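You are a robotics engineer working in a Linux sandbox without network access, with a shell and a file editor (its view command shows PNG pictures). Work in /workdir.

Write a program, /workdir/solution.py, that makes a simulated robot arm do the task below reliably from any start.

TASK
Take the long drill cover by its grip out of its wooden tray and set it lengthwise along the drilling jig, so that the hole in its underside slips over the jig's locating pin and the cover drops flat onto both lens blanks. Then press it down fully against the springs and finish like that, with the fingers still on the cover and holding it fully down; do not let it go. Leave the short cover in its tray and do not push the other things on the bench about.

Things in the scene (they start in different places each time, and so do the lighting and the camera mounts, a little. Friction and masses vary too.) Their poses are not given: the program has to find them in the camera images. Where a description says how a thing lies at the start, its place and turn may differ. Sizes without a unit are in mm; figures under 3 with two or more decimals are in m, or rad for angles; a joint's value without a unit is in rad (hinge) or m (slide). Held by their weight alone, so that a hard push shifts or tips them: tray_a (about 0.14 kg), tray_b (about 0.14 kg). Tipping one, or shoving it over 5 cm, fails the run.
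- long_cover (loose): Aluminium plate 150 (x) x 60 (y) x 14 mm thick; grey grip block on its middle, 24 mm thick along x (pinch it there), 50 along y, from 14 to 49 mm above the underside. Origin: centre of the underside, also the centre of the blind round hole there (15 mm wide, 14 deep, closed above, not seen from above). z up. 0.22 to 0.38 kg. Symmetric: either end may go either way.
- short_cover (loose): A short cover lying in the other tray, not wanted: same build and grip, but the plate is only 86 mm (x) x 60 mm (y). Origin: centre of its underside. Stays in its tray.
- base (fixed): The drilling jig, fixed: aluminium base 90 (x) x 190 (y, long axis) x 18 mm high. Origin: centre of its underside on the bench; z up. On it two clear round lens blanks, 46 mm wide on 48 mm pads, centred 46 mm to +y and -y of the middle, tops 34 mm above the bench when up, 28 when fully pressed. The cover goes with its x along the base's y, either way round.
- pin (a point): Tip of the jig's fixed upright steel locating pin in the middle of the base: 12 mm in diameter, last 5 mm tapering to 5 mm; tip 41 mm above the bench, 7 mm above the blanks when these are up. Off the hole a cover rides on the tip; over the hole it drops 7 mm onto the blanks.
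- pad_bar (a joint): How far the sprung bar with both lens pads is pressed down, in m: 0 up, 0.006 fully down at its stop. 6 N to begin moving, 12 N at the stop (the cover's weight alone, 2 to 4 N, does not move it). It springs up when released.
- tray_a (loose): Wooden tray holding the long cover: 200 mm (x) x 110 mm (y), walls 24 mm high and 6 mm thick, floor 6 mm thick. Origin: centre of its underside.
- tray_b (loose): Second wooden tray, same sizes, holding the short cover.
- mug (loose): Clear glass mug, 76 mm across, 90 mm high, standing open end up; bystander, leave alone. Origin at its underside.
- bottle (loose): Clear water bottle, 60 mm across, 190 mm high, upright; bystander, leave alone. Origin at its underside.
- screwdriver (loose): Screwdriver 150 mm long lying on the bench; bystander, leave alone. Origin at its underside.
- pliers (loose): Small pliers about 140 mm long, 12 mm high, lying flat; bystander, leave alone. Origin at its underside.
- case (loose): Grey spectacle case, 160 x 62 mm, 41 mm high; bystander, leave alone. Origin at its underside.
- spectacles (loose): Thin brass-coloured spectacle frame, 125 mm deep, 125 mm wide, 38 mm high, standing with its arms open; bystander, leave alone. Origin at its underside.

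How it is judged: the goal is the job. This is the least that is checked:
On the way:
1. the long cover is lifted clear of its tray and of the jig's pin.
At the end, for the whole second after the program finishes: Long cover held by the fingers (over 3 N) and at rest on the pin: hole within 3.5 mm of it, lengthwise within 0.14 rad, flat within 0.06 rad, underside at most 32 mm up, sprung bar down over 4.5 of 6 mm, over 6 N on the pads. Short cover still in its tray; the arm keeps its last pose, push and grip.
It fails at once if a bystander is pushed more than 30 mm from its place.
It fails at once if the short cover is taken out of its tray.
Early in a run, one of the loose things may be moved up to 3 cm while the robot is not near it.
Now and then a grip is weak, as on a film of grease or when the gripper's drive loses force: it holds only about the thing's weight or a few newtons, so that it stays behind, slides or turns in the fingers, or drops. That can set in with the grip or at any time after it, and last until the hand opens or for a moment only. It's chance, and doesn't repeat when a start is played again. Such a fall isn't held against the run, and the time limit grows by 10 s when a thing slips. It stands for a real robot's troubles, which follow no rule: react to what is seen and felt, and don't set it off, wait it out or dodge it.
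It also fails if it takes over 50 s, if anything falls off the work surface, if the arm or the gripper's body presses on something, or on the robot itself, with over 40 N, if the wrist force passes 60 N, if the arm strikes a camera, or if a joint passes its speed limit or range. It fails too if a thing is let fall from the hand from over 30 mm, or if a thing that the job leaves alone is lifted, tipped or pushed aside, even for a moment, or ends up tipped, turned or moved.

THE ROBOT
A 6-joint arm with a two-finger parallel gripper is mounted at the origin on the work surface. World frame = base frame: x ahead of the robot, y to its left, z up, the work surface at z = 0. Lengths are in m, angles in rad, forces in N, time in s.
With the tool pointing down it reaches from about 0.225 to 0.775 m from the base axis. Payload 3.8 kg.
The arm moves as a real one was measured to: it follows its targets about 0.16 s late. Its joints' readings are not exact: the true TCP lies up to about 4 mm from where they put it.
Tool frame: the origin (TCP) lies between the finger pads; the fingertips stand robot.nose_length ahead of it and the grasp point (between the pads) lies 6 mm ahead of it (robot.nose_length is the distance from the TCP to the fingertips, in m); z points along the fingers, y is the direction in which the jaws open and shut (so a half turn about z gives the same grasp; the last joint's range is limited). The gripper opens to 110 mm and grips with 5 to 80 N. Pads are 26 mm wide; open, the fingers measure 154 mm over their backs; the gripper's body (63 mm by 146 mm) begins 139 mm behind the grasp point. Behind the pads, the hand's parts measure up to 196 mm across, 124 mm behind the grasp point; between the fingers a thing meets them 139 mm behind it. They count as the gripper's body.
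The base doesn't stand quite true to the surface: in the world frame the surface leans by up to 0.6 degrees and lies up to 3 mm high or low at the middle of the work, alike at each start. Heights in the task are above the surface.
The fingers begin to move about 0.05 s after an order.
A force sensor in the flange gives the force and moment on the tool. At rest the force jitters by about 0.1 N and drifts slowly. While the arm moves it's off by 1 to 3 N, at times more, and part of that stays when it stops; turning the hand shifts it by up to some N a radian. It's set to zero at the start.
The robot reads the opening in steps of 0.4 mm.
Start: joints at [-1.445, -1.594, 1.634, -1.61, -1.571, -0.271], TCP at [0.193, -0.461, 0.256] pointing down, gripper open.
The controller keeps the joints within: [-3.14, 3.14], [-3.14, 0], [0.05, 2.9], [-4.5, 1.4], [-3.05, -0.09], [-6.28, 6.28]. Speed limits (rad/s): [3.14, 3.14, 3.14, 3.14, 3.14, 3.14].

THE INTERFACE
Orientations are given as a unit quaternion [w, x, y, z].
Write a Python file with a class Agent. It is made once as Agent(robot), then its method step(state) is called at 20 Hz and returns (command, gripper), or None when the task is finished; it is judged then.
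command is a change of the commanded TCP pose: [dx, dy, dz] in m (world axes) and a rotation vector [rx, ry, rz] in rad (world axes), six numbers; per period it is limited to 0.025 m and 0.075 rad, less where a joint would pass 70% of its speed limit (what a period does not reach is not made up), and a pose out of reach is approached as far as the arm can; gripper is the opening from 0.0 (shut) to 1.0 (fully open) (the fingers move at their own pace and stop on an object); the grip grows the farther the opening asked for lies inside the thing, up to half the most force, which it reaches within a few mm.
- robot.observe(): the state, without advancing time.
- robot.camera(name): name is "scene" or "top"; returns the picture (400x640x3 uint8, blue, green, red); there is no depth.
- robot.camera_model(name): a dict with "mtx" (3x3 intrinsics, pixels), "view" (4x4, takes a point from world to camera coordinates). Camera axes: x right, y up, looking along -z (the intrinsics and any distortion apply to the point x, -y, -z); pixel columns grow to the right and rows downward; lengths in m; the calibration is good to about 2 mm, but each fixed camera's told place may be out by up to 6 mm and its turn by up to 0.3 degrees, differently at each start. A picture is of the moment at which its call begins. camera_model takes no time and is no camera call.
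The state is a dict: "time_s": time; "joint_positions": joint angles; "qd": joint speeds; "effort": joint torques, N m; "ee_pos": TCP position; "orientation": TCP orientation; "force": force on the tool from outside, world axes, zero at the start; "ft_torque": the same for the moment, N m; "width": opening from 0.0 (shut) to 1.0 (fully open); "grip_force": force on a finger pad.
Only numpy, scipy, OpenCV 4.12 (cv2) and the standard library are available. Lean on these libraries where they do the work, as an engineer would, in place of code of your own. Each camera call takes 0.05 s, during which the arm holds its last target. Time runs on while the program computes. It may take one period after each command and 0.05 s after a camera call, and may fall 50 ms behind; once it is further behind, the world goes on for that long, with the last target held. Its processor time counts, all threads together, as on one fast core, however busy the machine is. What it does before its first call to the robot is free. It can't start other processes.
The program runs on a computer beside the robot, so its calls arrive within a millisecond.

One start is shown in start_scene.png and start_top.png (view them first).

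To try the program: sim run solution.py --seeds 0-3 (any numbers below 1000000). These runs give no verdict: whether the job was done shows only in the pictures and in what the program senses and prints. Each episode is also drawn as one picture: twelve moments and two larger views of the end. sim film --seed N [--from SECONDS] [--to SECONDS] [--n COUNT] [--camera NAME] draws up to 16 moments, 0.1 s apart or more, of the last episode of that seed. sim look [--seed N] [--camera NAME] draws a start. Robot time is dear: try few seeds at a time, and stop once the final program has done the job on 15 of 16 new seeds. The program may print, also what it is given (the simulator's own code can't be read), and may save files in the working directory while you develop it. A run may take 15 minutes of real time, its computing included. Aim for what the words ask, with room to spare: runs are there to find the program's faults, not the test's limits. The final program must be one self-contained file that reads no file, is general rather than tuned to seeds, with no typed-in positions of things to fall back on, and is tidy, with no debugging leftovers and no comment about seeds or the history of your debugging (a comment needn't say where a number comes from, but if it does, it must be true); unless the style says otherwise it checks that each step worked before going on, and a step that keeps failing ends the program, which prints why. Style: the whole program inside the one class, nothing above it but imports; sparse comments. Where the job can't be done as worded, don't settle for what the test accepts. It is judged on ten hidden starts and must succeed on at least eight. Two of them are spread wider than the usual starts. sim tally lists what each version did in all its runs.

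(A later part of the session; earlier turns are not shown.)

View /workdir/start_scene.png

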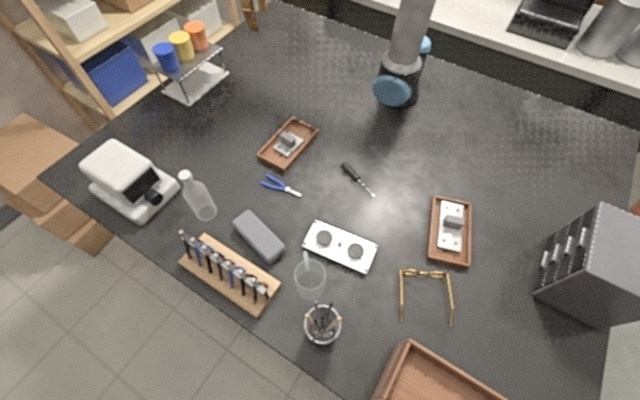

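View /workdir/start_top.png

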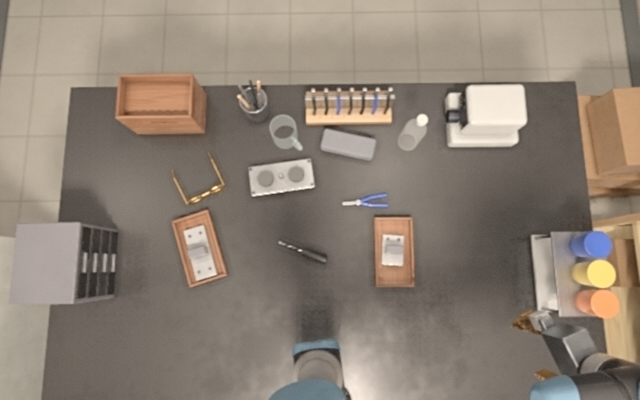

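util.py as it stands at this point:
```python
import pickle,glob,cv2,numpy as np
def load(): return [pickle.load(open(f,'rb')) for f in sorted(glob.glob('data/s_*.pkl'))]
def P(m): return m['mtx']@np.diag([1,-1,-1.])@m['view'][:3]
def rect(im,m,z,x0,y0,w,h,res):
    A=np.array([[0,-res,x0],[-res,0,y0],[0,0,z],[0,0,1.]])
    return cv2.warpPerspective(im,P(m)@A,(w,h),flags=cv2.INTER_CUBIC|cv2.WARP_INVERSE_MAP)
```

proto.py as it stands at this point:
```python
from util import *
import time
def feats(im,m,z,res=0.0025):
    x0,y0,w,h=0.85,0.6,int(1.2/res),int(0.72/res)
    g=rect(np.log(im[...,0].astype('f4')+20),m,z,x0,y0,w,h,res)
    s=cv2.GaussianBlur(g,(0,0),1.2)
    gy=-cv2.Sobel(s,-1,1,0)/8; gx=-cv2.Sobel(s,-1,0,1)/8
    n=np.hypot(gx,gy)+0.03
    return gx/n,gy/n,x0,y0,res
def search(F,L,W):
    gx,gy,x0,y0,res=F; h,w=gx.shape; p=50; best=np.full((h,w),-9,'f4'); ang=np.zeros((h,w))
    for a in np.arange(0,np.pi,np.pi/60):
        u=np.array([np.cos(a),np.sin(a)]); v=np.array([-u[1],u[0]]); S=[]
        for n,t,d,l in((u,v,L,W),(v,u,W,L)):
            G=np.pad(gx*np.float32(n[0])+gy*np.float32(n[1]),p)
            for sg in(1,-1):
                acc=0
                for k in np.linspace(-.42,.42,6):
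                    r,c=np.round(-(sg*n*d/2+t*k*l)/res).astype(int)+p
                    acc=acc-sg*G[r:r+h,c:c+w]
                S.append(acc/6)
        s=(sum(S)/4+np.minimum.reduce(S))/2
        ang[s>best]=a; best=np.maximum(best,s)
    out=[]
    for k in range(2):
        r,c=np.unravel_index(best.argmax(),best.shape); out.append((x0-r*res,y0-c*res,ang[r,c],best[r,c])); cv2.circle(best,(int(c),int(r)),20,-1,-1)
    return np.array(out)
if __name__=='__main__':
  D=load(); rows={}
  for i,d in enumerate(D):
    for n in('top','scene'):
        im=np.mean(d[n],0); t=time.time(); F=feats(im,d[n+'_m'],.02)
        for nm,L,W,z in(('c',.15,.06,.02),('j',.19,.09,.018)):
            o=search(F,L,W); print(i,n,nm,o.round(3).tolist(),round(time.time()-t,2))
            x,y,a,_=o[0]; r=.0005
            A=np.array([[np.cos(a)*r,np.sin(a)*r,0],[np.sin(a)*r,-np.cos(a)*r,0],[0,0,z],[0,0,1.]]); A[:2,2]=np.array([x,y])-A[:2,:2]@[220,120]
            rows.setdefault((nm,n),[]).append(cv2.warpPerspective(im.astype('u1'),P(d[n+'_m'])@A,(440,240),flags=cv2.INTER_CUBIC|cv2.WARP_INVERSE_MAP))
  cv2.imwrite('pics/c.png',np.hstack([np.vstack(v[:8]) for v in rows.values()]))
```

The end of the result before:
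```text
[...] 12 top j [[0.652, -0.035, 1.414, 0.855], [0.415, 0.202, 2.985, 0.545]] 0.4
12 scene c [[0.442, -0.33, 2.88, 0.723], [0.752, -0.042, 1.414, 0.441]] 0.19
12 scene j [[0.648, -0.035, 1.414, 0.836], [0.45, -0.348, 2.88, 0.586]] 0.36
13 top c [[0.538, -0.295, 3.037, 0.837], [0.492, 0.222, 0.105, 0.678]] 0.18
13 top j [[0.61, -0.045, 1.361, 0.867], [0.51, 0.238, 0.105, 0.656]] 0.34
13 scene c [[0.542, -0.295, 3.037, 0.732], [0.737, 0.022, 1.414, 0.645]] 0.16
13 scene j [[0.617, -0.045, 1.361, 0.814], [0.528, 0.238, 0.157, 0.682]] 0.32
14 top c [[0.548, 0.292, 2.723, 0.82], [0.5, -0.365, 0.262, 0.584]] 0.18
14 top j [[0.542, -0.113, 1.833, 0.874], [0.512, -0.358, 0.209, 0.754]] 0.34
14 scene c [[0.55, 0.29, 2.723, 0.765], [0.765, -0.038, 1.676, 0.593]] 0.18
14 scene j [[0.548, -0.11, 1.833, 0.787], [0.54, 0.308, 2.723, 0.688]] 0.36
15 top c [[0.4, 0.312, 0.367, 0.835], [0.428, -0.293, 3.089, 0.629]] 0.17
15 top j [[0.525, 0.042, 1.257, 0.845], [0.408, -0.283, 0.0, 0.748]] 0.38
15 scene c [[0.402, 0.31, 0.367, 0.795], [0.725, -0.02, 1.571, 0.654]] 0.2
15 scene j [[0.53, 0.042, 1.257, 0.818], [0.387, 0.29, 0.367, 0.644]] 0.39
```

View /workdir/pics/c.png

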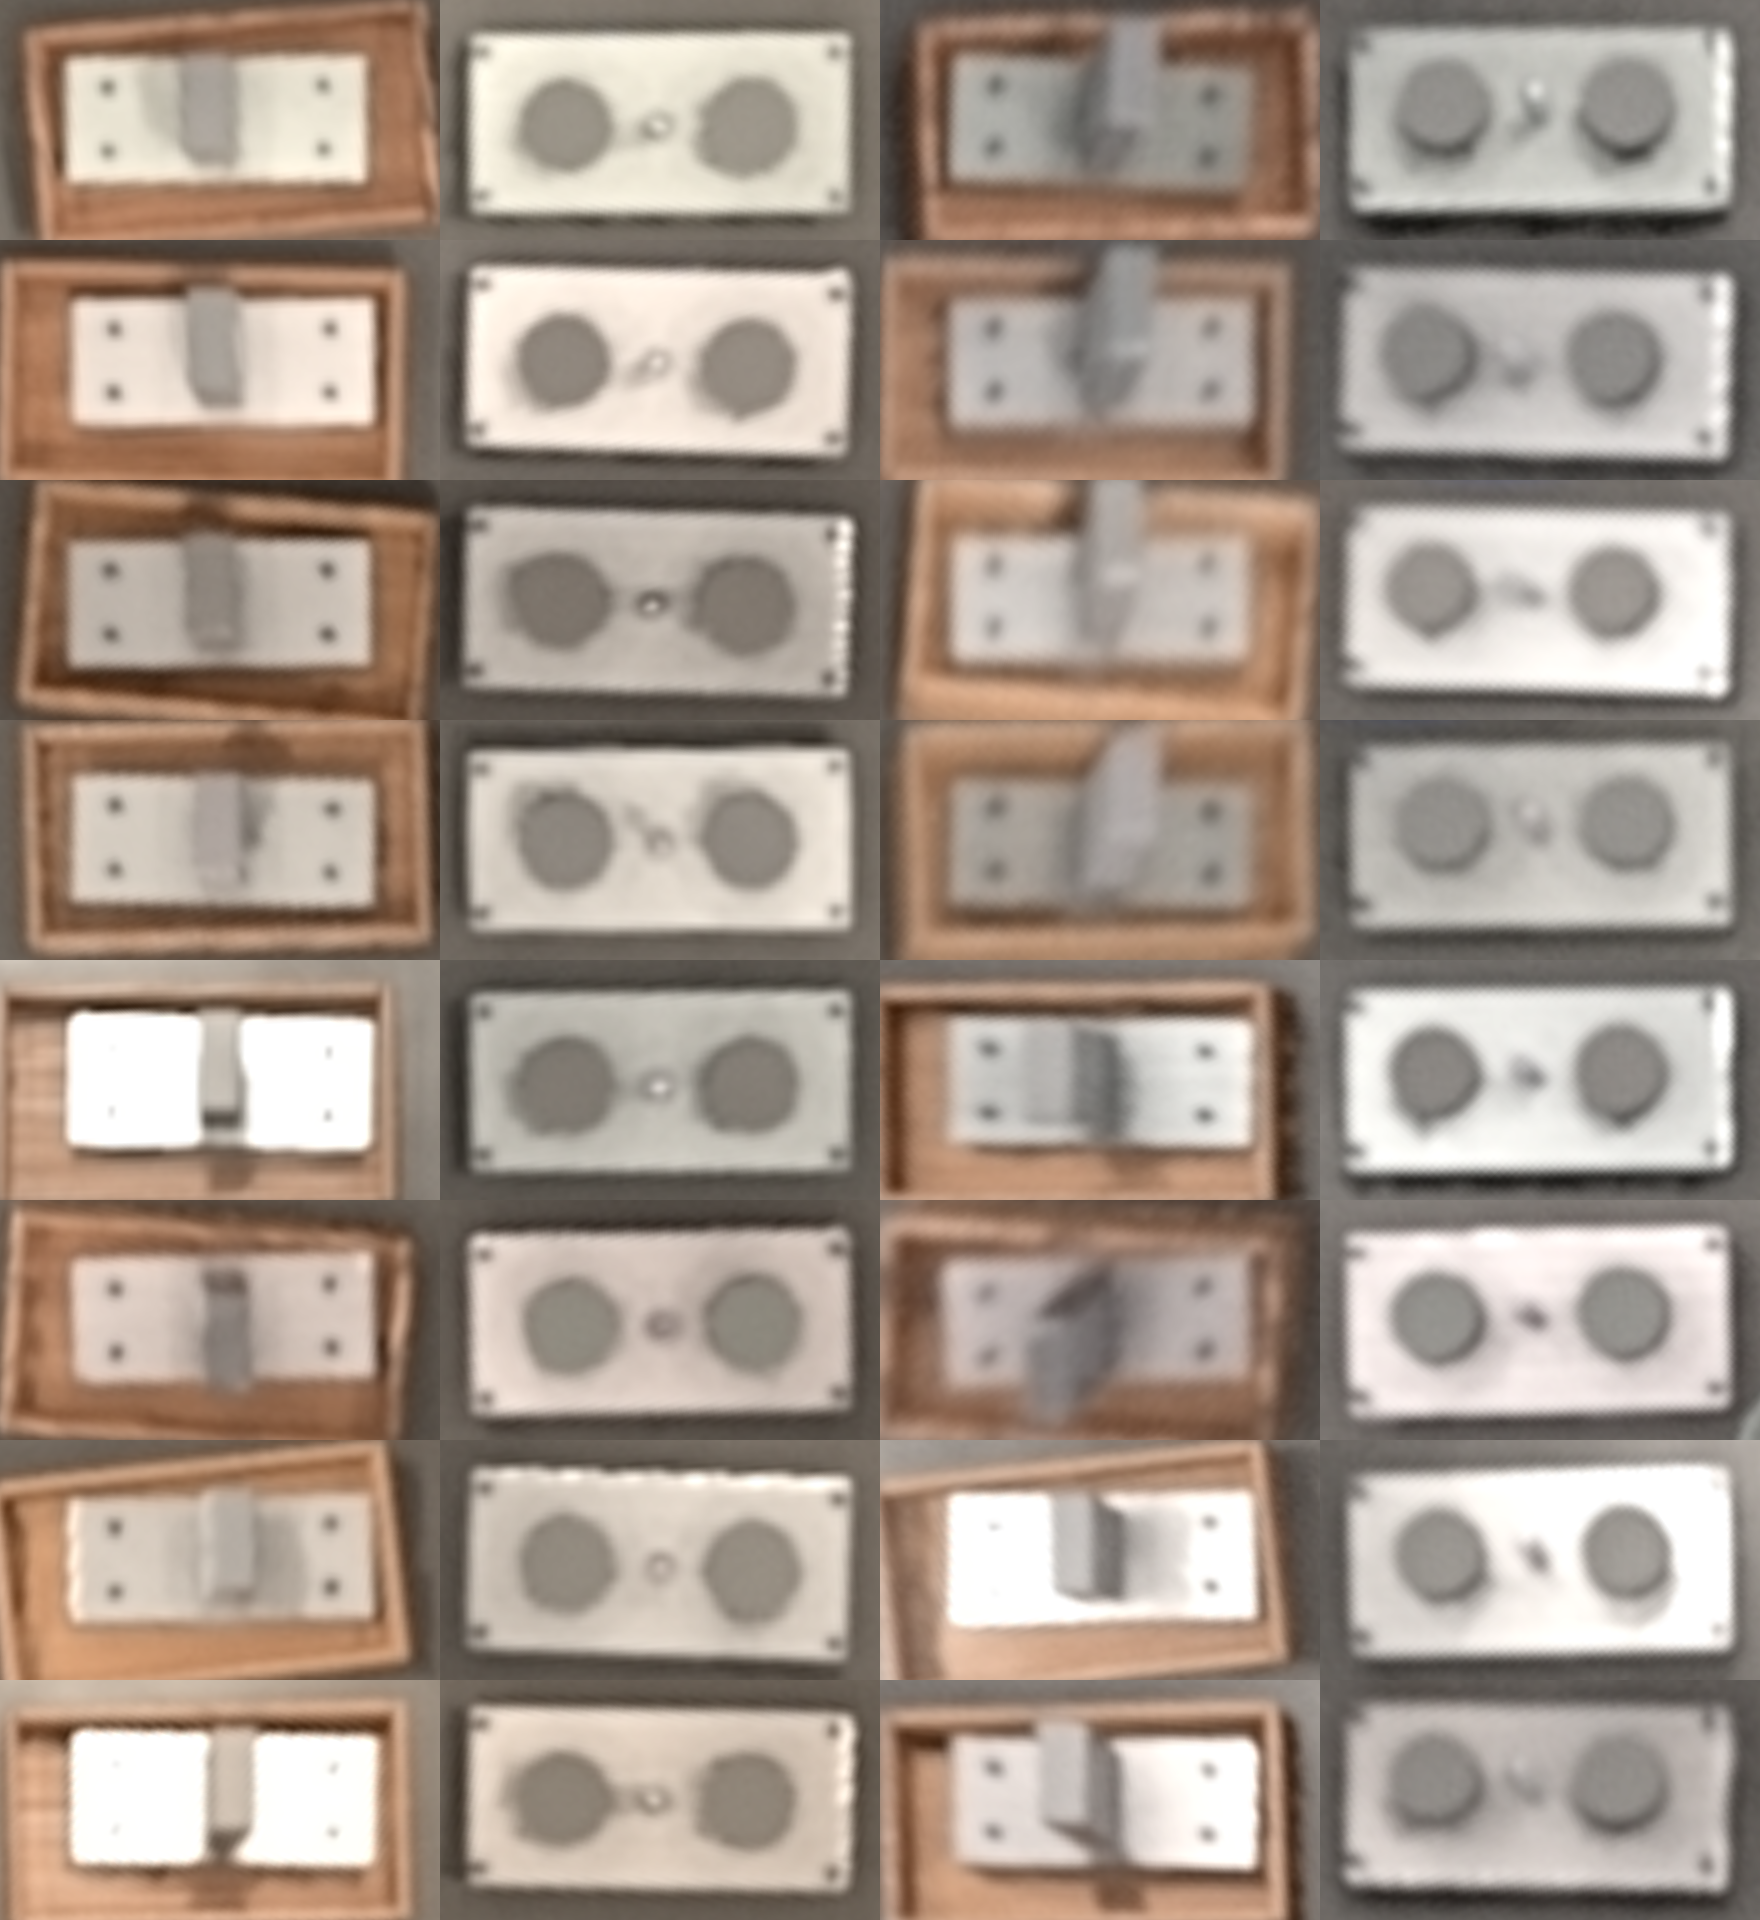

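```bash
cd /workdir; cat > exp.py <<'E'
import numpy as np, cv2, pickle, sys
from scipy.spatial.transform import Rotation as R
exec(open('/workdir/util.py').read())
exec(open('/workdir/proto.py').read().replace('from util import *','').split("if __name__")[0])
def down(y): return R.from_matrix(np.array([[-np.sin(y),np.cos(y),0],[np.cos(y),np.sin(y),0],[0,0,-1]]).T)
def wrap(a): return (a+np.pi/2)%np.pi-np.pi/2
class Agent:
    def __init__(s,r):
        s.r=r; s.g=s.run(); s.log=[]; s.pics=[]; s.st=r.observe(); s.p=s.st['ee_pos'].copy(); s.R=R.from_quat(s.st['orientation'],scalar_first=True); s.w=1; s.tag=''
    def step(s,st):
        s.st=st; p,r=s.p.copy(),s.R
        s.log.append(dict(st,cmd=p,tag=s.tag))
        try: next(s.g)
        except StopIteration:
            pickle.dump((s.log,s.pics),open('/workdir/data/e_%d.pkl'%time.time_ns(),'wb')); return None
        return np.r_[s.p-p,(s.R*r.inv()).as_rotvec()],s.w
    def snap(s):
        d={n:s.r.camera(n) for n in('top','scene')}; d.update({n+'_m':s.r.camera_model(n) for n in('top','scene')}); d['st']=s.st; s.pics.append(d); return d
    def move(s,p,y,T,wait=8):
        p0,r0=s.p.copy(),s.R; dr=(down(y)*r0.inv()).as_rotvec(); n=int(T*20)
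        for k in range(1,n+1):
            u=k/n; u=u*u*(3-2*u); s.p=p0+(np.array(p)-p0)*u; s.R=R.from_rotvec(dr*u)*r0; yield
        for k in range(wait): yield
    def wait(s,n):
        for k in range(n): yield
    def touch(s,v,F,d):
        f0=s.st['force'][2]
        for k in range(int(d/v*20)):
            if s.st['force'][2]-f0>F: break
            s.p=s.p-[0,0,v/20]; yield
        yield from s.wait(12)
    def run(s):
        d=s.snap(); E=[]
        for n in('top','scene'):
            F=feats(d[n].astype('f4'),d[n+'_m'],.02); E.append([search(F,.15,.06)[0],search(F,.19,.09)[0]])
        print(np.round(E,4)); c,j=np.array(E[0]); c[:2],j[:2]=np.mean(E,0)[:,:2]; y=wrap(c[2]); s.w=.6
        s.tag='hover'; yield from s.move([c[0],c[1],.16],y,2); s.snap()
        yield from s.move([c[0],c[1],.095],y,.7); s.snap()
        yield from s.move([c[0],c[1],.055],y,.7); s.snap()
        s.tag='touch'; yield from s.touch(.008,2,.02)
        yield from s.move(s.st['ee_pos']+[0,0,.001],y,.2)
        s.tag='close'; s.w=0; yield from s.wait(20); s.snap(); z=s.p[2]
        s.tag='lift'; yield from s.move([c[0],c[1],.15],y,1,15); s.snap()
        y=y+wrap(j[2]-y)
        s.tag='carry'; yield from s.move([j[0],j[1],.15],y,2,15); s.snap()
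        yield from s.move([j[0],j[1],z+.045],y,.8); s.snap()
        for off in([.012,0],[0,.012],[0,0]):
            s.tag='over'; yield from s.move([j[0]+off[0],j[1]+off[1],z+.040],y,.5,12)
            s.tag='poke'; yield from s.touch(.006,8 if any(off) else 18,.03); s.snap()
            if any(off): s.tag='up'; yield from s.move([s.p[0],s.p[1],z+.04],y,.4,2)
E
sed -i 's/^import numpy as np, cv2, pickle, sys/import numpy as np, cv2, pickle, sys, time/' exp.py
sim run exp.py --seeds 0; ls pics data
```

```text
seed 0: ran (28.78 s, 0.53 s of it while the program computed)
  peaks (forces smoothed over 0.04 s; joint_speed as a share of its limit): {'wrist_N': 33.96, 'joint_speed': 0.26}
  printed:
    [[[ 0.54   -0.395   3.0369  0.8268]
      [ 0.53   -0.1325  1.2566  0.8718]]
    
     [[ 0.53   -0.3975  3.0369  0.7115]
      [ 0.52   -0.1325  1.2566  0.8116]]]
seed 0 drawn, picture: /workdir/pics/film_17_0.png
1 run
data:
e_1799214180021285516.pkl
s_1799213907249578665.pkl
s_1799213907270543086.pkl
s_1799213924552279738.pkl
s_1799213925471336017.pkl
s_1799213925473738941.pkl
s_1799213925477376676.pkl
s_1799213929024615472.pkl
s_1799213929993161185.pkl
s_1799213930332575561.pkl
s_1799213930408529784.pkl
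s_1799213933910886123.pkl
s_1799213935696835974.pkl
s_1799213935709732274.pkl
s_1799213935739636278.pkl
s_1799213938565217929.pkl
s_1799213939830516104.pkl

pics:
c.png
film_17_0.png
look_1.png
m_scene.png
m_top.png
r.png
z.png
```

```bash
cd /workdir; python3 -c "
from util import *
np.set_printoptions(suppress=True,linewidth=200,precision=3)
log,pics=pickle.load(open(sorted(glob.glob('data/e_*'))[-1],'rb'))
for i,l in enumerate(log):
    if i%(3 if l['tag'] in('poke','touch','close') else 6)==0: print('%.2f'%l['time_s'],l['tag'],(l['cmd']*1e3).round(1),((l['ee_pos']-l['cmd'])*1e3).round(2),l['force'].round(2),l['ft_torque'],round(l['width']*110,1),round(l['grip_force'],1))
rows=[]
for d in pics[1:]:
    p=d['st']['ee_pos']; r=[]
    for n in('top','scene'):
        u=P(d[n+'_m'])@np.r_[p[:2],p[2]-.02,1]; r.append(cv2.resize(cv2.getRectSubPix(d[n],(120,120),tuple(u[:2]/u[2])),None,fx=3.75,fy=3.75,interpolation=cv2.INTER_CUBIC))
    rows.append(np.hstack(r))
cv2.imwrite('pics/e.png',np.vstack([np.hstack(rows[i:i+2]) for i in range(0,10,2)]))
"
```

View /workdir/pics/e.png

View /workdir/pics/film_17_0.png

```text
0.00  [ 193.2 -461.1  256.1] [0. 0. 0.] [0. 0. 0.] [-0.    -0.001  0.   ] 110.0 0.0
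0.93 hover [ 214.  -457.2  250.3] [-13.69  -2.7    3.9 ] [-1.23 -0.35 -0.92] [-0.018  0.124  0.008] 66.7 0.0
1.23 hover [ 267.1 -447.1  235.3] [-28.59  -5.72   8.08] [-0.7  -0.02 -0.34] [-0.025  0.083  0.007] 65.9 0.0
1.53 hover [ 338.6 -433.5  215.2] [-36.77  -7.54  10.49] [-1.08  0.56 -0.51] [-0.011  0.045  0.001] 65.9 0.0
1.83 hover [ 414.7 -419.1  193.8] [-38.02  -7.86  10.89] [ 0.82 -0.06 -0.13] [-0.004 -0.032 -0.004] 65.9 0.0
2.13 hover [ 481.6 -406.4  175. ] [-32.27  -6.65   9.28] [ 1.36 -0.36  0.4 ] [-0.013 -0.104 -0.004] 65.9 0.0
2.43 hover [ 525.4 -398.1  162.7] [-19.53  -3.94   5.53] [ 2.66 -0.68 -0.8 ] [-0.021 -0.144 -0.002] 65.9 0.0
2.73 hover [ 535.  -396.3  160. ] [-2.38 -0.4   0.61] [ 2.66 -0.87 -1.09] [-0.041 -0.155  0.003] 65.9 0.0
3.03 hover [ 535.  -396.3  160. ] [-0.03  0.02 -0.  ] [ 2.3  -1.42 -0.39] [-0.041 -0.075 -0.003] 65.9 0.0
3.43 hover [ 535.  -396.3  134.4] [ 0.14 -0.18 16.32] [ 2.14 -1.06  1.3 ] [-0.046 -0.081  0.01 ] 65.9 0.0
3.73 hover [ 535.  -396.3   98.6] [ 0.06 -0.07 15.83] [ 2.6  -1.01 -0.31] [-0.032 -0.093 -0.006] 65.9 0.0
4.03 hover [ 535.  -396.3   95. ] [-0.06  0.04  0.79] [ 1.97 -0.5   0.46] [-0.032 -0.084 -0.006] 65.9 0.0
4.43 hover [ 535.  -396.3   92.8] [ 0.02 -0.06  2.15] [ 2.35 -0.45  0.49] [-0.022 -0.076 -0.002] 65.9 0.0
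4.73 hover [ 535.  -396.3   70.7] [ 0.1  -0.11 11.99] [ 2.92 -1.55  0.98] [-0.031 -0.099 -0.008] 65.9 0.0
5.03 hover [ 535.  -396.3   55. ] [-0.02  0.02  5.54] [ 2.81 -1.37 -0.21] [-0.04  -0.082  0.003] 65.9 0.0
5.33 hover [ 535.  -396.3   55. ] [-0.01  0.    0.13] [ 2.27 -1.38  0.48] [-0.049 -0.068 -0.002] 65.9 0.0
5.58 touch [ 535.  -396.3   54.6] [ 0.   -0.01  0.4 ] [ 2.35 -1.33  0.47] [-0.04  -0.077  0.004] 65.9 0.0
5.73 touch [ 535.  -396.3   53.4] [ 0.03 -0.03  1.1 ] [ 2.8  -1.58  1.11] [-0.057 -0.08  -0.   ] 65.9 0.0
5.88 touch [ 535.  -396.3   52.2] [ 0.02 -0.02  1.21] [ 2.68 -1.33  0.6 ] [-0.034 -0.093 -0.004] 65.9 0.0
6.03 touch [ 535.  -396.3   51. ] [0.   0.01 1.22] [ 2.72 -0.97  0.28] [-0.041 -0.095  0.001] 65.9 0.0
6.18 touch [ 535.  -396.3   49.8] [ 0.   -0.03  1.21] [ 2.53 -0.94  0.37] [-0.032 -0.1   -0.006] 65.9 0.0
6.33 touch [ 535.  -396.3   48.6] [ 0.03 -0.01  1.23] [ 2.66 -1.08  0.2 ] [-0.028 -0.095  0.007] 65.9 0.0
6.48 touch [ 535.  -396.3   47.4] [ 0.   -0.02  1.22] [ 2.4  -0.99  0.39] [-0.03  -0.095 -0.002] 65.9 0.0
6.63 touch [ 535.  -396.3   46.2] [ 0.01 -0.01  1.23] [ 2.34 -0.79  0.5 ] [-0.036 -0.081 -0.005] 65.9 0.0
6.78 touch [ 535.  -396.3   45. ] [ 0.01 -0.02  1.24] [ 2.1  -0.77  0.32] [-0.025 -0.08   0.002] 65.9 0.0
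6.93 touch [ 535.  -396.3   43.8] [ 0.02 -0.02  1.23] [ 2.4  -0.63  0.66] [-0.035 -0.088 -0.003] 65.9 0.0
7.08 touch [ 535.  -396.3   42.6] [ 0.01 -0.02  1.21] [ 2.55 -0.94  0.11] [-0.042 -0.081  0.004] 65.9 0.0
7.23 touch [ 535.  -396.3   41.4] [ 0.05 -0.08  1.39] [1.58 0.52 4.82] [0.305 0.23  0.001] 65.9 2.3
7.38 touch [ 535.  -396.3   41.4] [ 0.17 -0.17  0.99] [-0.09  1.5  10.65] [ 0.891  0.837 -0.007] 65.9 5.2
7.53 touch [ 535.  -396.3   41.4] [ 0.25 -0.25  0.95] [ 0.15  1.48 10.82] [0.798 0.748 0.003] 65.9 5.4
7.68 touch [ 535.  -396.3   41.4] [ 0.25 -0.24  0.94] [ 0.06  1.41 11.09] [ 0.81   0.758 -0.002] 65.9 5.4
7.83 touch [ 535.  -396.3   41.4] [ 0.26 -0.26  0.96] [-0.01  1.48 11.21] [0.814 0.756 0.   ] 65.9 5.5
7.98 touch [ 535.2 -396.5   43.1] [ 0.    0.01 -0.55] [0.48 0.96 8.12] [ 0.687  0.642 -0.   ] 65.9 4.2
8.13 touch [ 535.3 -396.5   43.4] [-0.01  0.05 -0.24] [ 2.46 -0.52  0.63] [0.131 0.056 0.001] 65.9 0.5
8.28 touch [ 535.3 -396.5   43.4] [ 0.   -0.03 -0.02] [ 2.61 -0.96 -0.03] [-0.03  -0.09  -0.003] 65.9 0.0
8.43 touch [ 535.3 -396.5   43.4] [ 0.    0.01 -0.01] [ 2.55 -1.17  0.17] [-0.035 -0.092 -0.004] 65.9 0.0
8.58 close [ 535.3 -396.5   43.4] [ 0.01 -0.01  0.  ] [ 2.67 -0.69  0.12] [-0.041 -0.088  0.002] 40.1 0.0
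8.73 close [ 535.3 -396.5   43.4] [ 0.   -0.03  0.  ] [ 2.65 -1.01  0.09] [-0.069 -0.095 -0.002] 21.9 40.0
8.88 close [ 535.3 -396.5   43.4] [ 0.   -0.03  0.02] [ 2.35 -1.05 -0.15] [-0.068 -0.094  0.   ] 21.9 40.0
9.03 close [ 535.3 -396.5   43.4] [-0.01 -0.02  0.  ] [ 2.54 -1.    0.15] [-0.063 -0.096  0.001] 21.9 40.0
9.18 close [ 535.3 -396.5   43.4] [ 0.   -0.03 -0.  ] [ 2.21 -1.04  0.11] [-0.065 -0.084  0.   ] 21.9 40.0
9.33 close [ 535.3 -396.5   43.4] [0.01 0.   0.  ] [ 2.4  -0.88  0.  ] [-0.067 -0.086  0.009] 21.9 40.0
9.73 lift [ 535.2 -396.5   54.5] [-0.22  0.22 -9.29] [ 2.61 -1.27 -3.99] [-0.049 -0.096  0.   ] 21.9 40.0
10.03 lift [ 535.1 -396.4   96.7] [ -0.06   0.05 -22.82] [ 2.74  0.73 -5.07] [-0.032 -0.094 -0.   ] 21.9 40.0
10.33 lift [ 535.  -396.3  138.9] [  0.1   -0.08 -19.87] [ 3.09 -1.28 -3.71] [-0.026 -0.089 -0.003] 21.9 40.0
10.63 lift [ 535.  -396.3  150. ] [ 0.05 -0.05 -2.84] [ 3.18 -1.92 -2.3 ] [-0.046 -0.107  0.002] 21.9 40.0
10.93 lift [ 535.  -396.3  150. ] [-0.08  0.09 -0.33] [ 2.63 -1.19 -3.27] [-0.034 -0.094 -0.003] 21.9 40.0
11.23 lift [ 535.  -396.3  150. ] [-0.09  0.11 -0.32] [ 2.67 -0.8  -3.28] [-0.045 -0.091 -0.004] 21.9 40.0
11.63 carry [ 534.6 -384.9  150. ] [ 0.15 -8.17 -0.42] [ 2.08 -2.4  -1.99] [-0.157 -0.089  0.005] 21.9 40.0
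11.93 carry [ 533.1 -347.4  150. ] [  0.7  -20.41  -0.34] [ 3.55 -2.5  -2.77] [-0.115 -0.088 -0.002] 21.9 40.0
12.23 carry [ 531.1 -293.8  150. ] [  1.14 -27.57  -0.21] [ 0.37 -0.45 -2.16] [-0.059 -0.018  0.005] 21.9 40.0
12.53 carry [ 528.9 -234.9  150. ] [  1.26 -29.3   -0.22] [-1.5   2.42 -2.14] [-0.002  0.042 -0.013] 21.9 40.0
12.83 carry [ 526.9 -181.4  150. ] [  1.12 -25.77  -0.19] [-4.17 -0.21 -1.97] [ 0.015  0.094 -0.002] 21.9 40.0
13.13 carry [ 525.4 -143.8  150. ] [  0.68 -16.9   -0.19] [-4.4  -0.95 -2.27] [ 0.038  0.15  -0.025] 21.9 40.0
13.43 carry [ 525.  -132.5  150. ] [ 0.04 -3.16 -0.21] [-5.76 -0.24 -2.35] [ 0.073  0.177 -0.031] 21.9 40.0
13.73 carry [ 525.  -132.5  150. ] [-0.14 -0.   -0.24] [-4.7  -1.58 -2.82] [-0.053  0.162 -0.028] 21.9 40.0
14.03 carry [ 525.  -132.5  150. ] [-0.15  0.08 -0.26] [-5.   -1.47 -2.84] [-0.053  0.166 -0.034] 21.9 40.0
14.43 carry [ 525.  -132.5  140.4] [-0.01  0.03  7.54] [-4.95 -1.75 -2.86] [-0.055  0.156 -0.023] 21.9 40.0
14.73 carry [ 525.  -132.5  107.9] [-0.01  0.01 16.31] [-5.22 -1.46 -2.1 ] [-0.049  0.165 -0.031] 21.9 40.0
15.03 carry [ 525.  -132.5   88.4] [-0.22  0.09  6.61] [-5.17 -1.55 -3.01] [-0.056  0.166 -0.03 ] 21.9 40.0
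15.33 carry [ 525.  -132.5   88.4] [-0.2   0.08 -0.07] [-5.05 -1.17 -2.43] [-0.048  0.171 -0.035] 21.9 40.0
15.73 over [ 529.2 -132.5   86.6] [-3.45  0.07  1.18] [-4.74 -0.97 -2.23] [-0.049  0.223 -0.031] 21.9 40.0
16.03 over [ 537.  -132.5   83.4] [-3.05  0.08  0.96] [-4.73 -1.15 -2.54] [-0.041  0.131 -0.034] 21.9 40.0
16.33 over [ 537.  -132.5   83.4] [-0.26  0.08 -0.22] [-5.74 -1.04 -2.47] [-0.044  0.179 -0.039] 21.9 40.0
16.63 over [ 537.  -132.5   83.4] [-0.17  0.1  -0.26] [-5.71 -1.19 -2.55] [-0.032  0.192 -0.035] 21.9 40.0
16.78 poke [ 537.  -132.5   82.5] [-0.15  0.06  0.49] [-5.71 -1.07 -2.61] [-0.037  0.183 -0.038] 21.9 40.0
16.93 poke [ 537.  -132.5   81.6] [-0.15  0.08  0.65] [-4.95 -1.4  -2.56] [-0.06   0.176 -0.032] 21.9 40.0
17.08 poke [ 537.  -132.5   80.7] [-0.15  0.07  0.68] [-5.04 -1.18 -1.91] [-0.046  0.177 -0.039] 21.9 40.0
17.23 poke [ 537.  -132.5   79.8] [-0.17  0.08  0.67] [-5.26 -1.5  -2.18] [-0.055  0.177 -0.035] 21.9 40.0
17.38 poke [ 537.  -132.5   78.9] [-0.16  0.06  0.68] [-4.87 -1.58 -2.62] [-0.054  0.173 -0.035] 21.9 40.0
17.53 poke [ 537.  -132.5   78. ] [-0.18  0.09  0.66] [-5.2  -1.63 -3.48] [-0.066  0.183 -0.028] 21.9 40.0
17.68 poke [ 537.  -132.5   77.1] [ 0.05 -0.    1.01] [-6.67 -0.49  3.77] [ 0.209  0.536 -0.044] 21.9 40.0
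17.83 poke [ 537.  -132.5   76.8] [ 0.32 -0.08  0.95] [-7.47  0.86 10.14] [ 0.533  0.956 -0.064] 21.9 40.4
17.98 poke [ 537.  -132.5   76.8] [ 0.39 -0.1   0.83] [-7.72  1.03 11.62] [ 0.618  1.111 -0.07 ] 21.9 40.5
18.13 poke [ 537.  -132.5   76.8] [ 0.4  -0.1   0.84] [-7.67  1.07 12.28] [ 0.64   1.136 -0.084] 21.9 40.5
18.28 poke [ 537.  -132.5   76.8] [ 0.41 -0.11  0.83] [-7.39  1.07 11.81] [ 0.634  1.143 -0.07 ] 21.9 40.5
18.53 up [ 537.  -132.5   77.8] [ 0.4  -0.09 -0.16] [-7.36  0.84 11.11] [ 0.584  1.046 -0.074] 21.9 40.5
18.83 up [ 537.  -132.5   83.4] [-0.16  0.08 -2.39] [-5.38 -0.29 -3.06] [-0.029  0.17  -0.021] 21.9 40.0
19.13 over [ 532.8 -128.3   83.4] [ 3.17 -3.28 -0.31] [-4.38 -1.79 -3.21] [-0.092  0.092 -0.025] 21.9 40.0
19.43 over [ 525.  -120.5   83.4] [ 2.73 -2.79 -0.22] [-5.05 -0.8  -2.88] [-0.01   0.202 -0.03 ] 21.9 40.0
19.73 over [ 525.  -120.5   83.4] [-0.09 -0.01 -0.23] [-4.29 -0.94 -2.2 ] [-0.038  0.156 -0.03 ] 21.9 40.0
20.03 over [ 525.  -120.5   83.4] [-0.17  0.08 -0.23] [-4.22 -1.05 -2.47] [-0.041  0.136 -0.029] 21.9 40.0
20.18 poke [ 525.  -120.5   82.5] [-0.16  0.08  0.47] [-4.33 -1.   -2.45] [-0.046  0.145 -0.035] 21.9 40.0
20.33 poke [ 525.  -120.5   81.6] [-0.16  0.07  0.66] [-4.47 -1.12 -2.47] [-0.045  0.147 -0.028] 21.9 40.0
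20.48 poke [ 525.  -120.5   80.7] [-0.15  0.09  0.68] [-4.39 -1.33 -2.72] [-0.049  0.141 -0.024] 21.9 40.0
20.63 poke [ 525.  -120.5   79.8] [-0.17  0.09  0.66] [-4.26 -1.46 -2.94] [-0.051  0.147 -0.028] 21.9 40.0
20.78 poke [ 525.  -120.5   78.9] [-0.16  0.09  0.7 ] [-4.88 -1.18 -2.51] [-0.038  0.152 -0.029] 21.9 40.0
20.93 poke [ 525.  -120.5   78. ] [-0.16  0.07  0.7 ] [-4.95 -1.24 -3.02] [-0.032  0.167 -0.037] 21.9 40.0
21.08 poke [ 525.  -120.5   77.1] [ 0.04 -0.02  1.04] [-6.25 -0.34  5.05] [ 0.182  0.646 -0.058] 21.9 40.0
21.23 poke [ 525.  -120.5   76.8] [ 0.33 -0.1   0.99] [-7.21  1.01 12.12] [ 0.425  1.073 -0.077] 21.9 40.2
21.38 poke [ 525.  -120.5   76.8] [ 0.45 -0.14  0.93] [-8.14  1.47 13.48] [ 0.493  1.217 -0.087] 21.9 40.2
21.53 poke [ 525.  -120.5   76.8] [ 0.44 -0.16  0.91] [-8.22  1.75 14.08] [ 0.531  1.269 -0.086] 21.9 40.3
21.68 poke [ 525.  -120.5   76.8] [ 0.43 -0.16  0.91] [-8.09  1.58 13.69] [ 0.524  1.276 -0.077] 21.9 40.3
21.93 up [ 525.  -120.5   77.8] [ 0.42 -0.14 -0.09] [-7.64  1.29 12.77] [ 0.45   1.097 -0.079] 21.9 40.2
22.23 up [ 525.  -120.5   83.4] [-0.18  0.07 -2.39] [-5.6  -0.86 -2.67] [-0.019  0.175 -0.031] 21.9 40.0
22.53 over [ 525.  -124.7   83.4] [-0.14  3.39 -0.26] [-4.83 -0.28 -3.14] [ 0.038  0.17  -0.034] 21.9 40.0
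22.83 over [ 525.  -132.5   83.4] [-0.15  2.94 -0.23] [-4.53  0.06 -2.81] [-0.047  0.17  -0.042] 21.9 40.0
23.13 over [ 525.  -132.5   83.4] [-0.16  0.15 -0.22] [-4.8  -0.98 -2.56] [-0.038  0.173 -0.026] 21.9 40.0
23.43 over [ 525.  -132.5   83.4] [-0.16  0.08 -0.22] [-5.01 -0.76 -2.67] [-0.034  0.169 -0.037] 21.9 40.0
23.58 poke [ 525.  -132.5   82.5] [-0.16  0.08  0.48] [-4.66 -0.84 -2.89] [-0.038  0.164 -0.037] 21.9 40.0
23.73 poke [ 525.  -132.5   81.6] [-0.16  0.09  0.65] [-5.3  -1.36 -2.61] [-0.052  0.17  -0.038] 21.9 40.0
23.88 poke [ 525.  -132.5   80.7] [-0.18  0.08  0.65] [-5.02 -1.01 -2.93] [-0.047  0.164 -0.033] 21.9 40.0
24.03 poke [ 525.  -132.5   79.8] [-0.16  0.08  0.67] [-5.13 -1.23 -3.16] [-0.04   0.168 -0.027] 21.9 40.0
24.18 poke [ 525.  -132.5   78.9] [-0.18  0.1   0.65] [-4.91 -1.08 -2.74] [-0.046  0.163 -0.04 ] 21.9 40.0
24.33 poke [ 525.  -132.5   78. ] [-0.17  0.06  0.68] [-4.67 -1.57 -2.4 ] [-0.06   0.163 -0.017] 21.9 40.0
24.48 poke [ 525.  -132.5   77.1] [-0.18  0.08  0.67] [-5.05 -1.21 -2.85] [-0.05   0.182 -0.033] 21.9 40.0
24.63 poke [ 525.  -132.5   76.2] [-0.15 -0.03  0.75] [-5.53 -1.54 -1.57] [-0.368  0.301 -0.041] 21.9 40.0
24.78 poke [ 525.  -132.5   75.3] [-0.13 -0.28  0.87] [-6.9  -2.78  0.34] [-0.824  0.57  -0.052] 21.9 40.0
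24.93 poke [ 525.  -132.5   74.4] [-0.14 -0.5   0.99] [-7.42 -3.98  1.98] [-1.324  0.896 -0.039] 21.9 40.0
25.08 poke [ 525.  -132.5   73.5] [-0.13 -0.79  1.16] [-8.25 -5.5   3.45] [-1.826  1.257 -0.052] 21.9 40.0
25.23 poke [ 525.  -132.5   72.6] [-0.16 -1.07  1.3 ] [-9.1  -7.73  5.89] [-2.366  1.687 -0.051] 21.9 40.0
25.38 poke [ 525.  -132.5   71.7] [-0.17 -1.34  1.45] [-10.55  -8.58   7.9 ] [-2.868  2.112 -0.052] 21.9 40.1
25.53 poke [ 525.  -132.5   70.8] [-0.5  -1.6   1.16] [-11.41 -12.66   2.74] [-3.963  2.234 -0.077] 21.9 40.1
25.68 poke [ 525.  -132.5   69.9] [-0.54 -1.79  1.31] [-13.47 -12.26   7.19] [-3.852  2.897 -0.064] 21.9 40.1
25.83 poke [ 525.  -132.5   69. ] [-0.55 -1.88  1.38] [-13.63 -13.01   8.88] [-3.934  3.076 -0.051] 21.9 40.2
25.98 poke [ 525.  -132.5   68.1] [-0.53 -1.96  1.48] [-14.45 -12.94  10.13] [-3.998  3.266 -0.045] 21.9 40.2
26.13 poke [ 525.  -132.5   67.2] [-0.53 -2.    1.52] [-14.97 -13.43  10.5 ] [-4.018  3.431 -0.032] 21.9 40.2
26.28 poke [ 525.  -132.5   66.3] [-0.53 -2.04  1.58] [-15.71 -13.34  11.26] [-4.046  3.597 -0.024] 21.9 40.2
26.43 poke [ 525.  -132.5   65.4] [-0.51 -2.07  1.65] [-16.28 -14.07  12.29] [-4.051  3.768 -0.036] 21.9 40.3
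26.58 poke [ 525.  -132.5   64.5] [-0.52 -2.12  1.7 ] [-17.13 -14.04  13.15] [-4.082  3.909 -0.037] 21.9 40.3
26.73 poke [ 525.  -132.5   63.6] [-0.52 -2.14  1.75] [-17.38 -14.3   13.93] [-4.094  4.062 -0.041] 21.9 40.3
26.88 poke [ 525.  -132.5   63.3] [-0.48 -2.23  1.57] [-22.12 -12.64  24.39] [-3.529  5.568 -0.056] 22.2 40.8
27.03 poke [ 525.  -132.5   63.3] [-0.47 -2.25  1.49] [-22.98 -12.33  26.93] [-3.387  5.92  -0.073] 22.2 40.9
27.18 poke [ 525.  -132.5   63.3] [-0.46 -2.24  1.49] [-23.15 -12.14  26.74] [-3.362  5.997 -0.064] 22.2 40.9
27.33 poke [ 525.  -132.5   63.3] [-0.45 -2.26  1.52] [-23.31 -11.95  26.76] [-3.356  6.004 -0.06 ] 22.2 40.9
```

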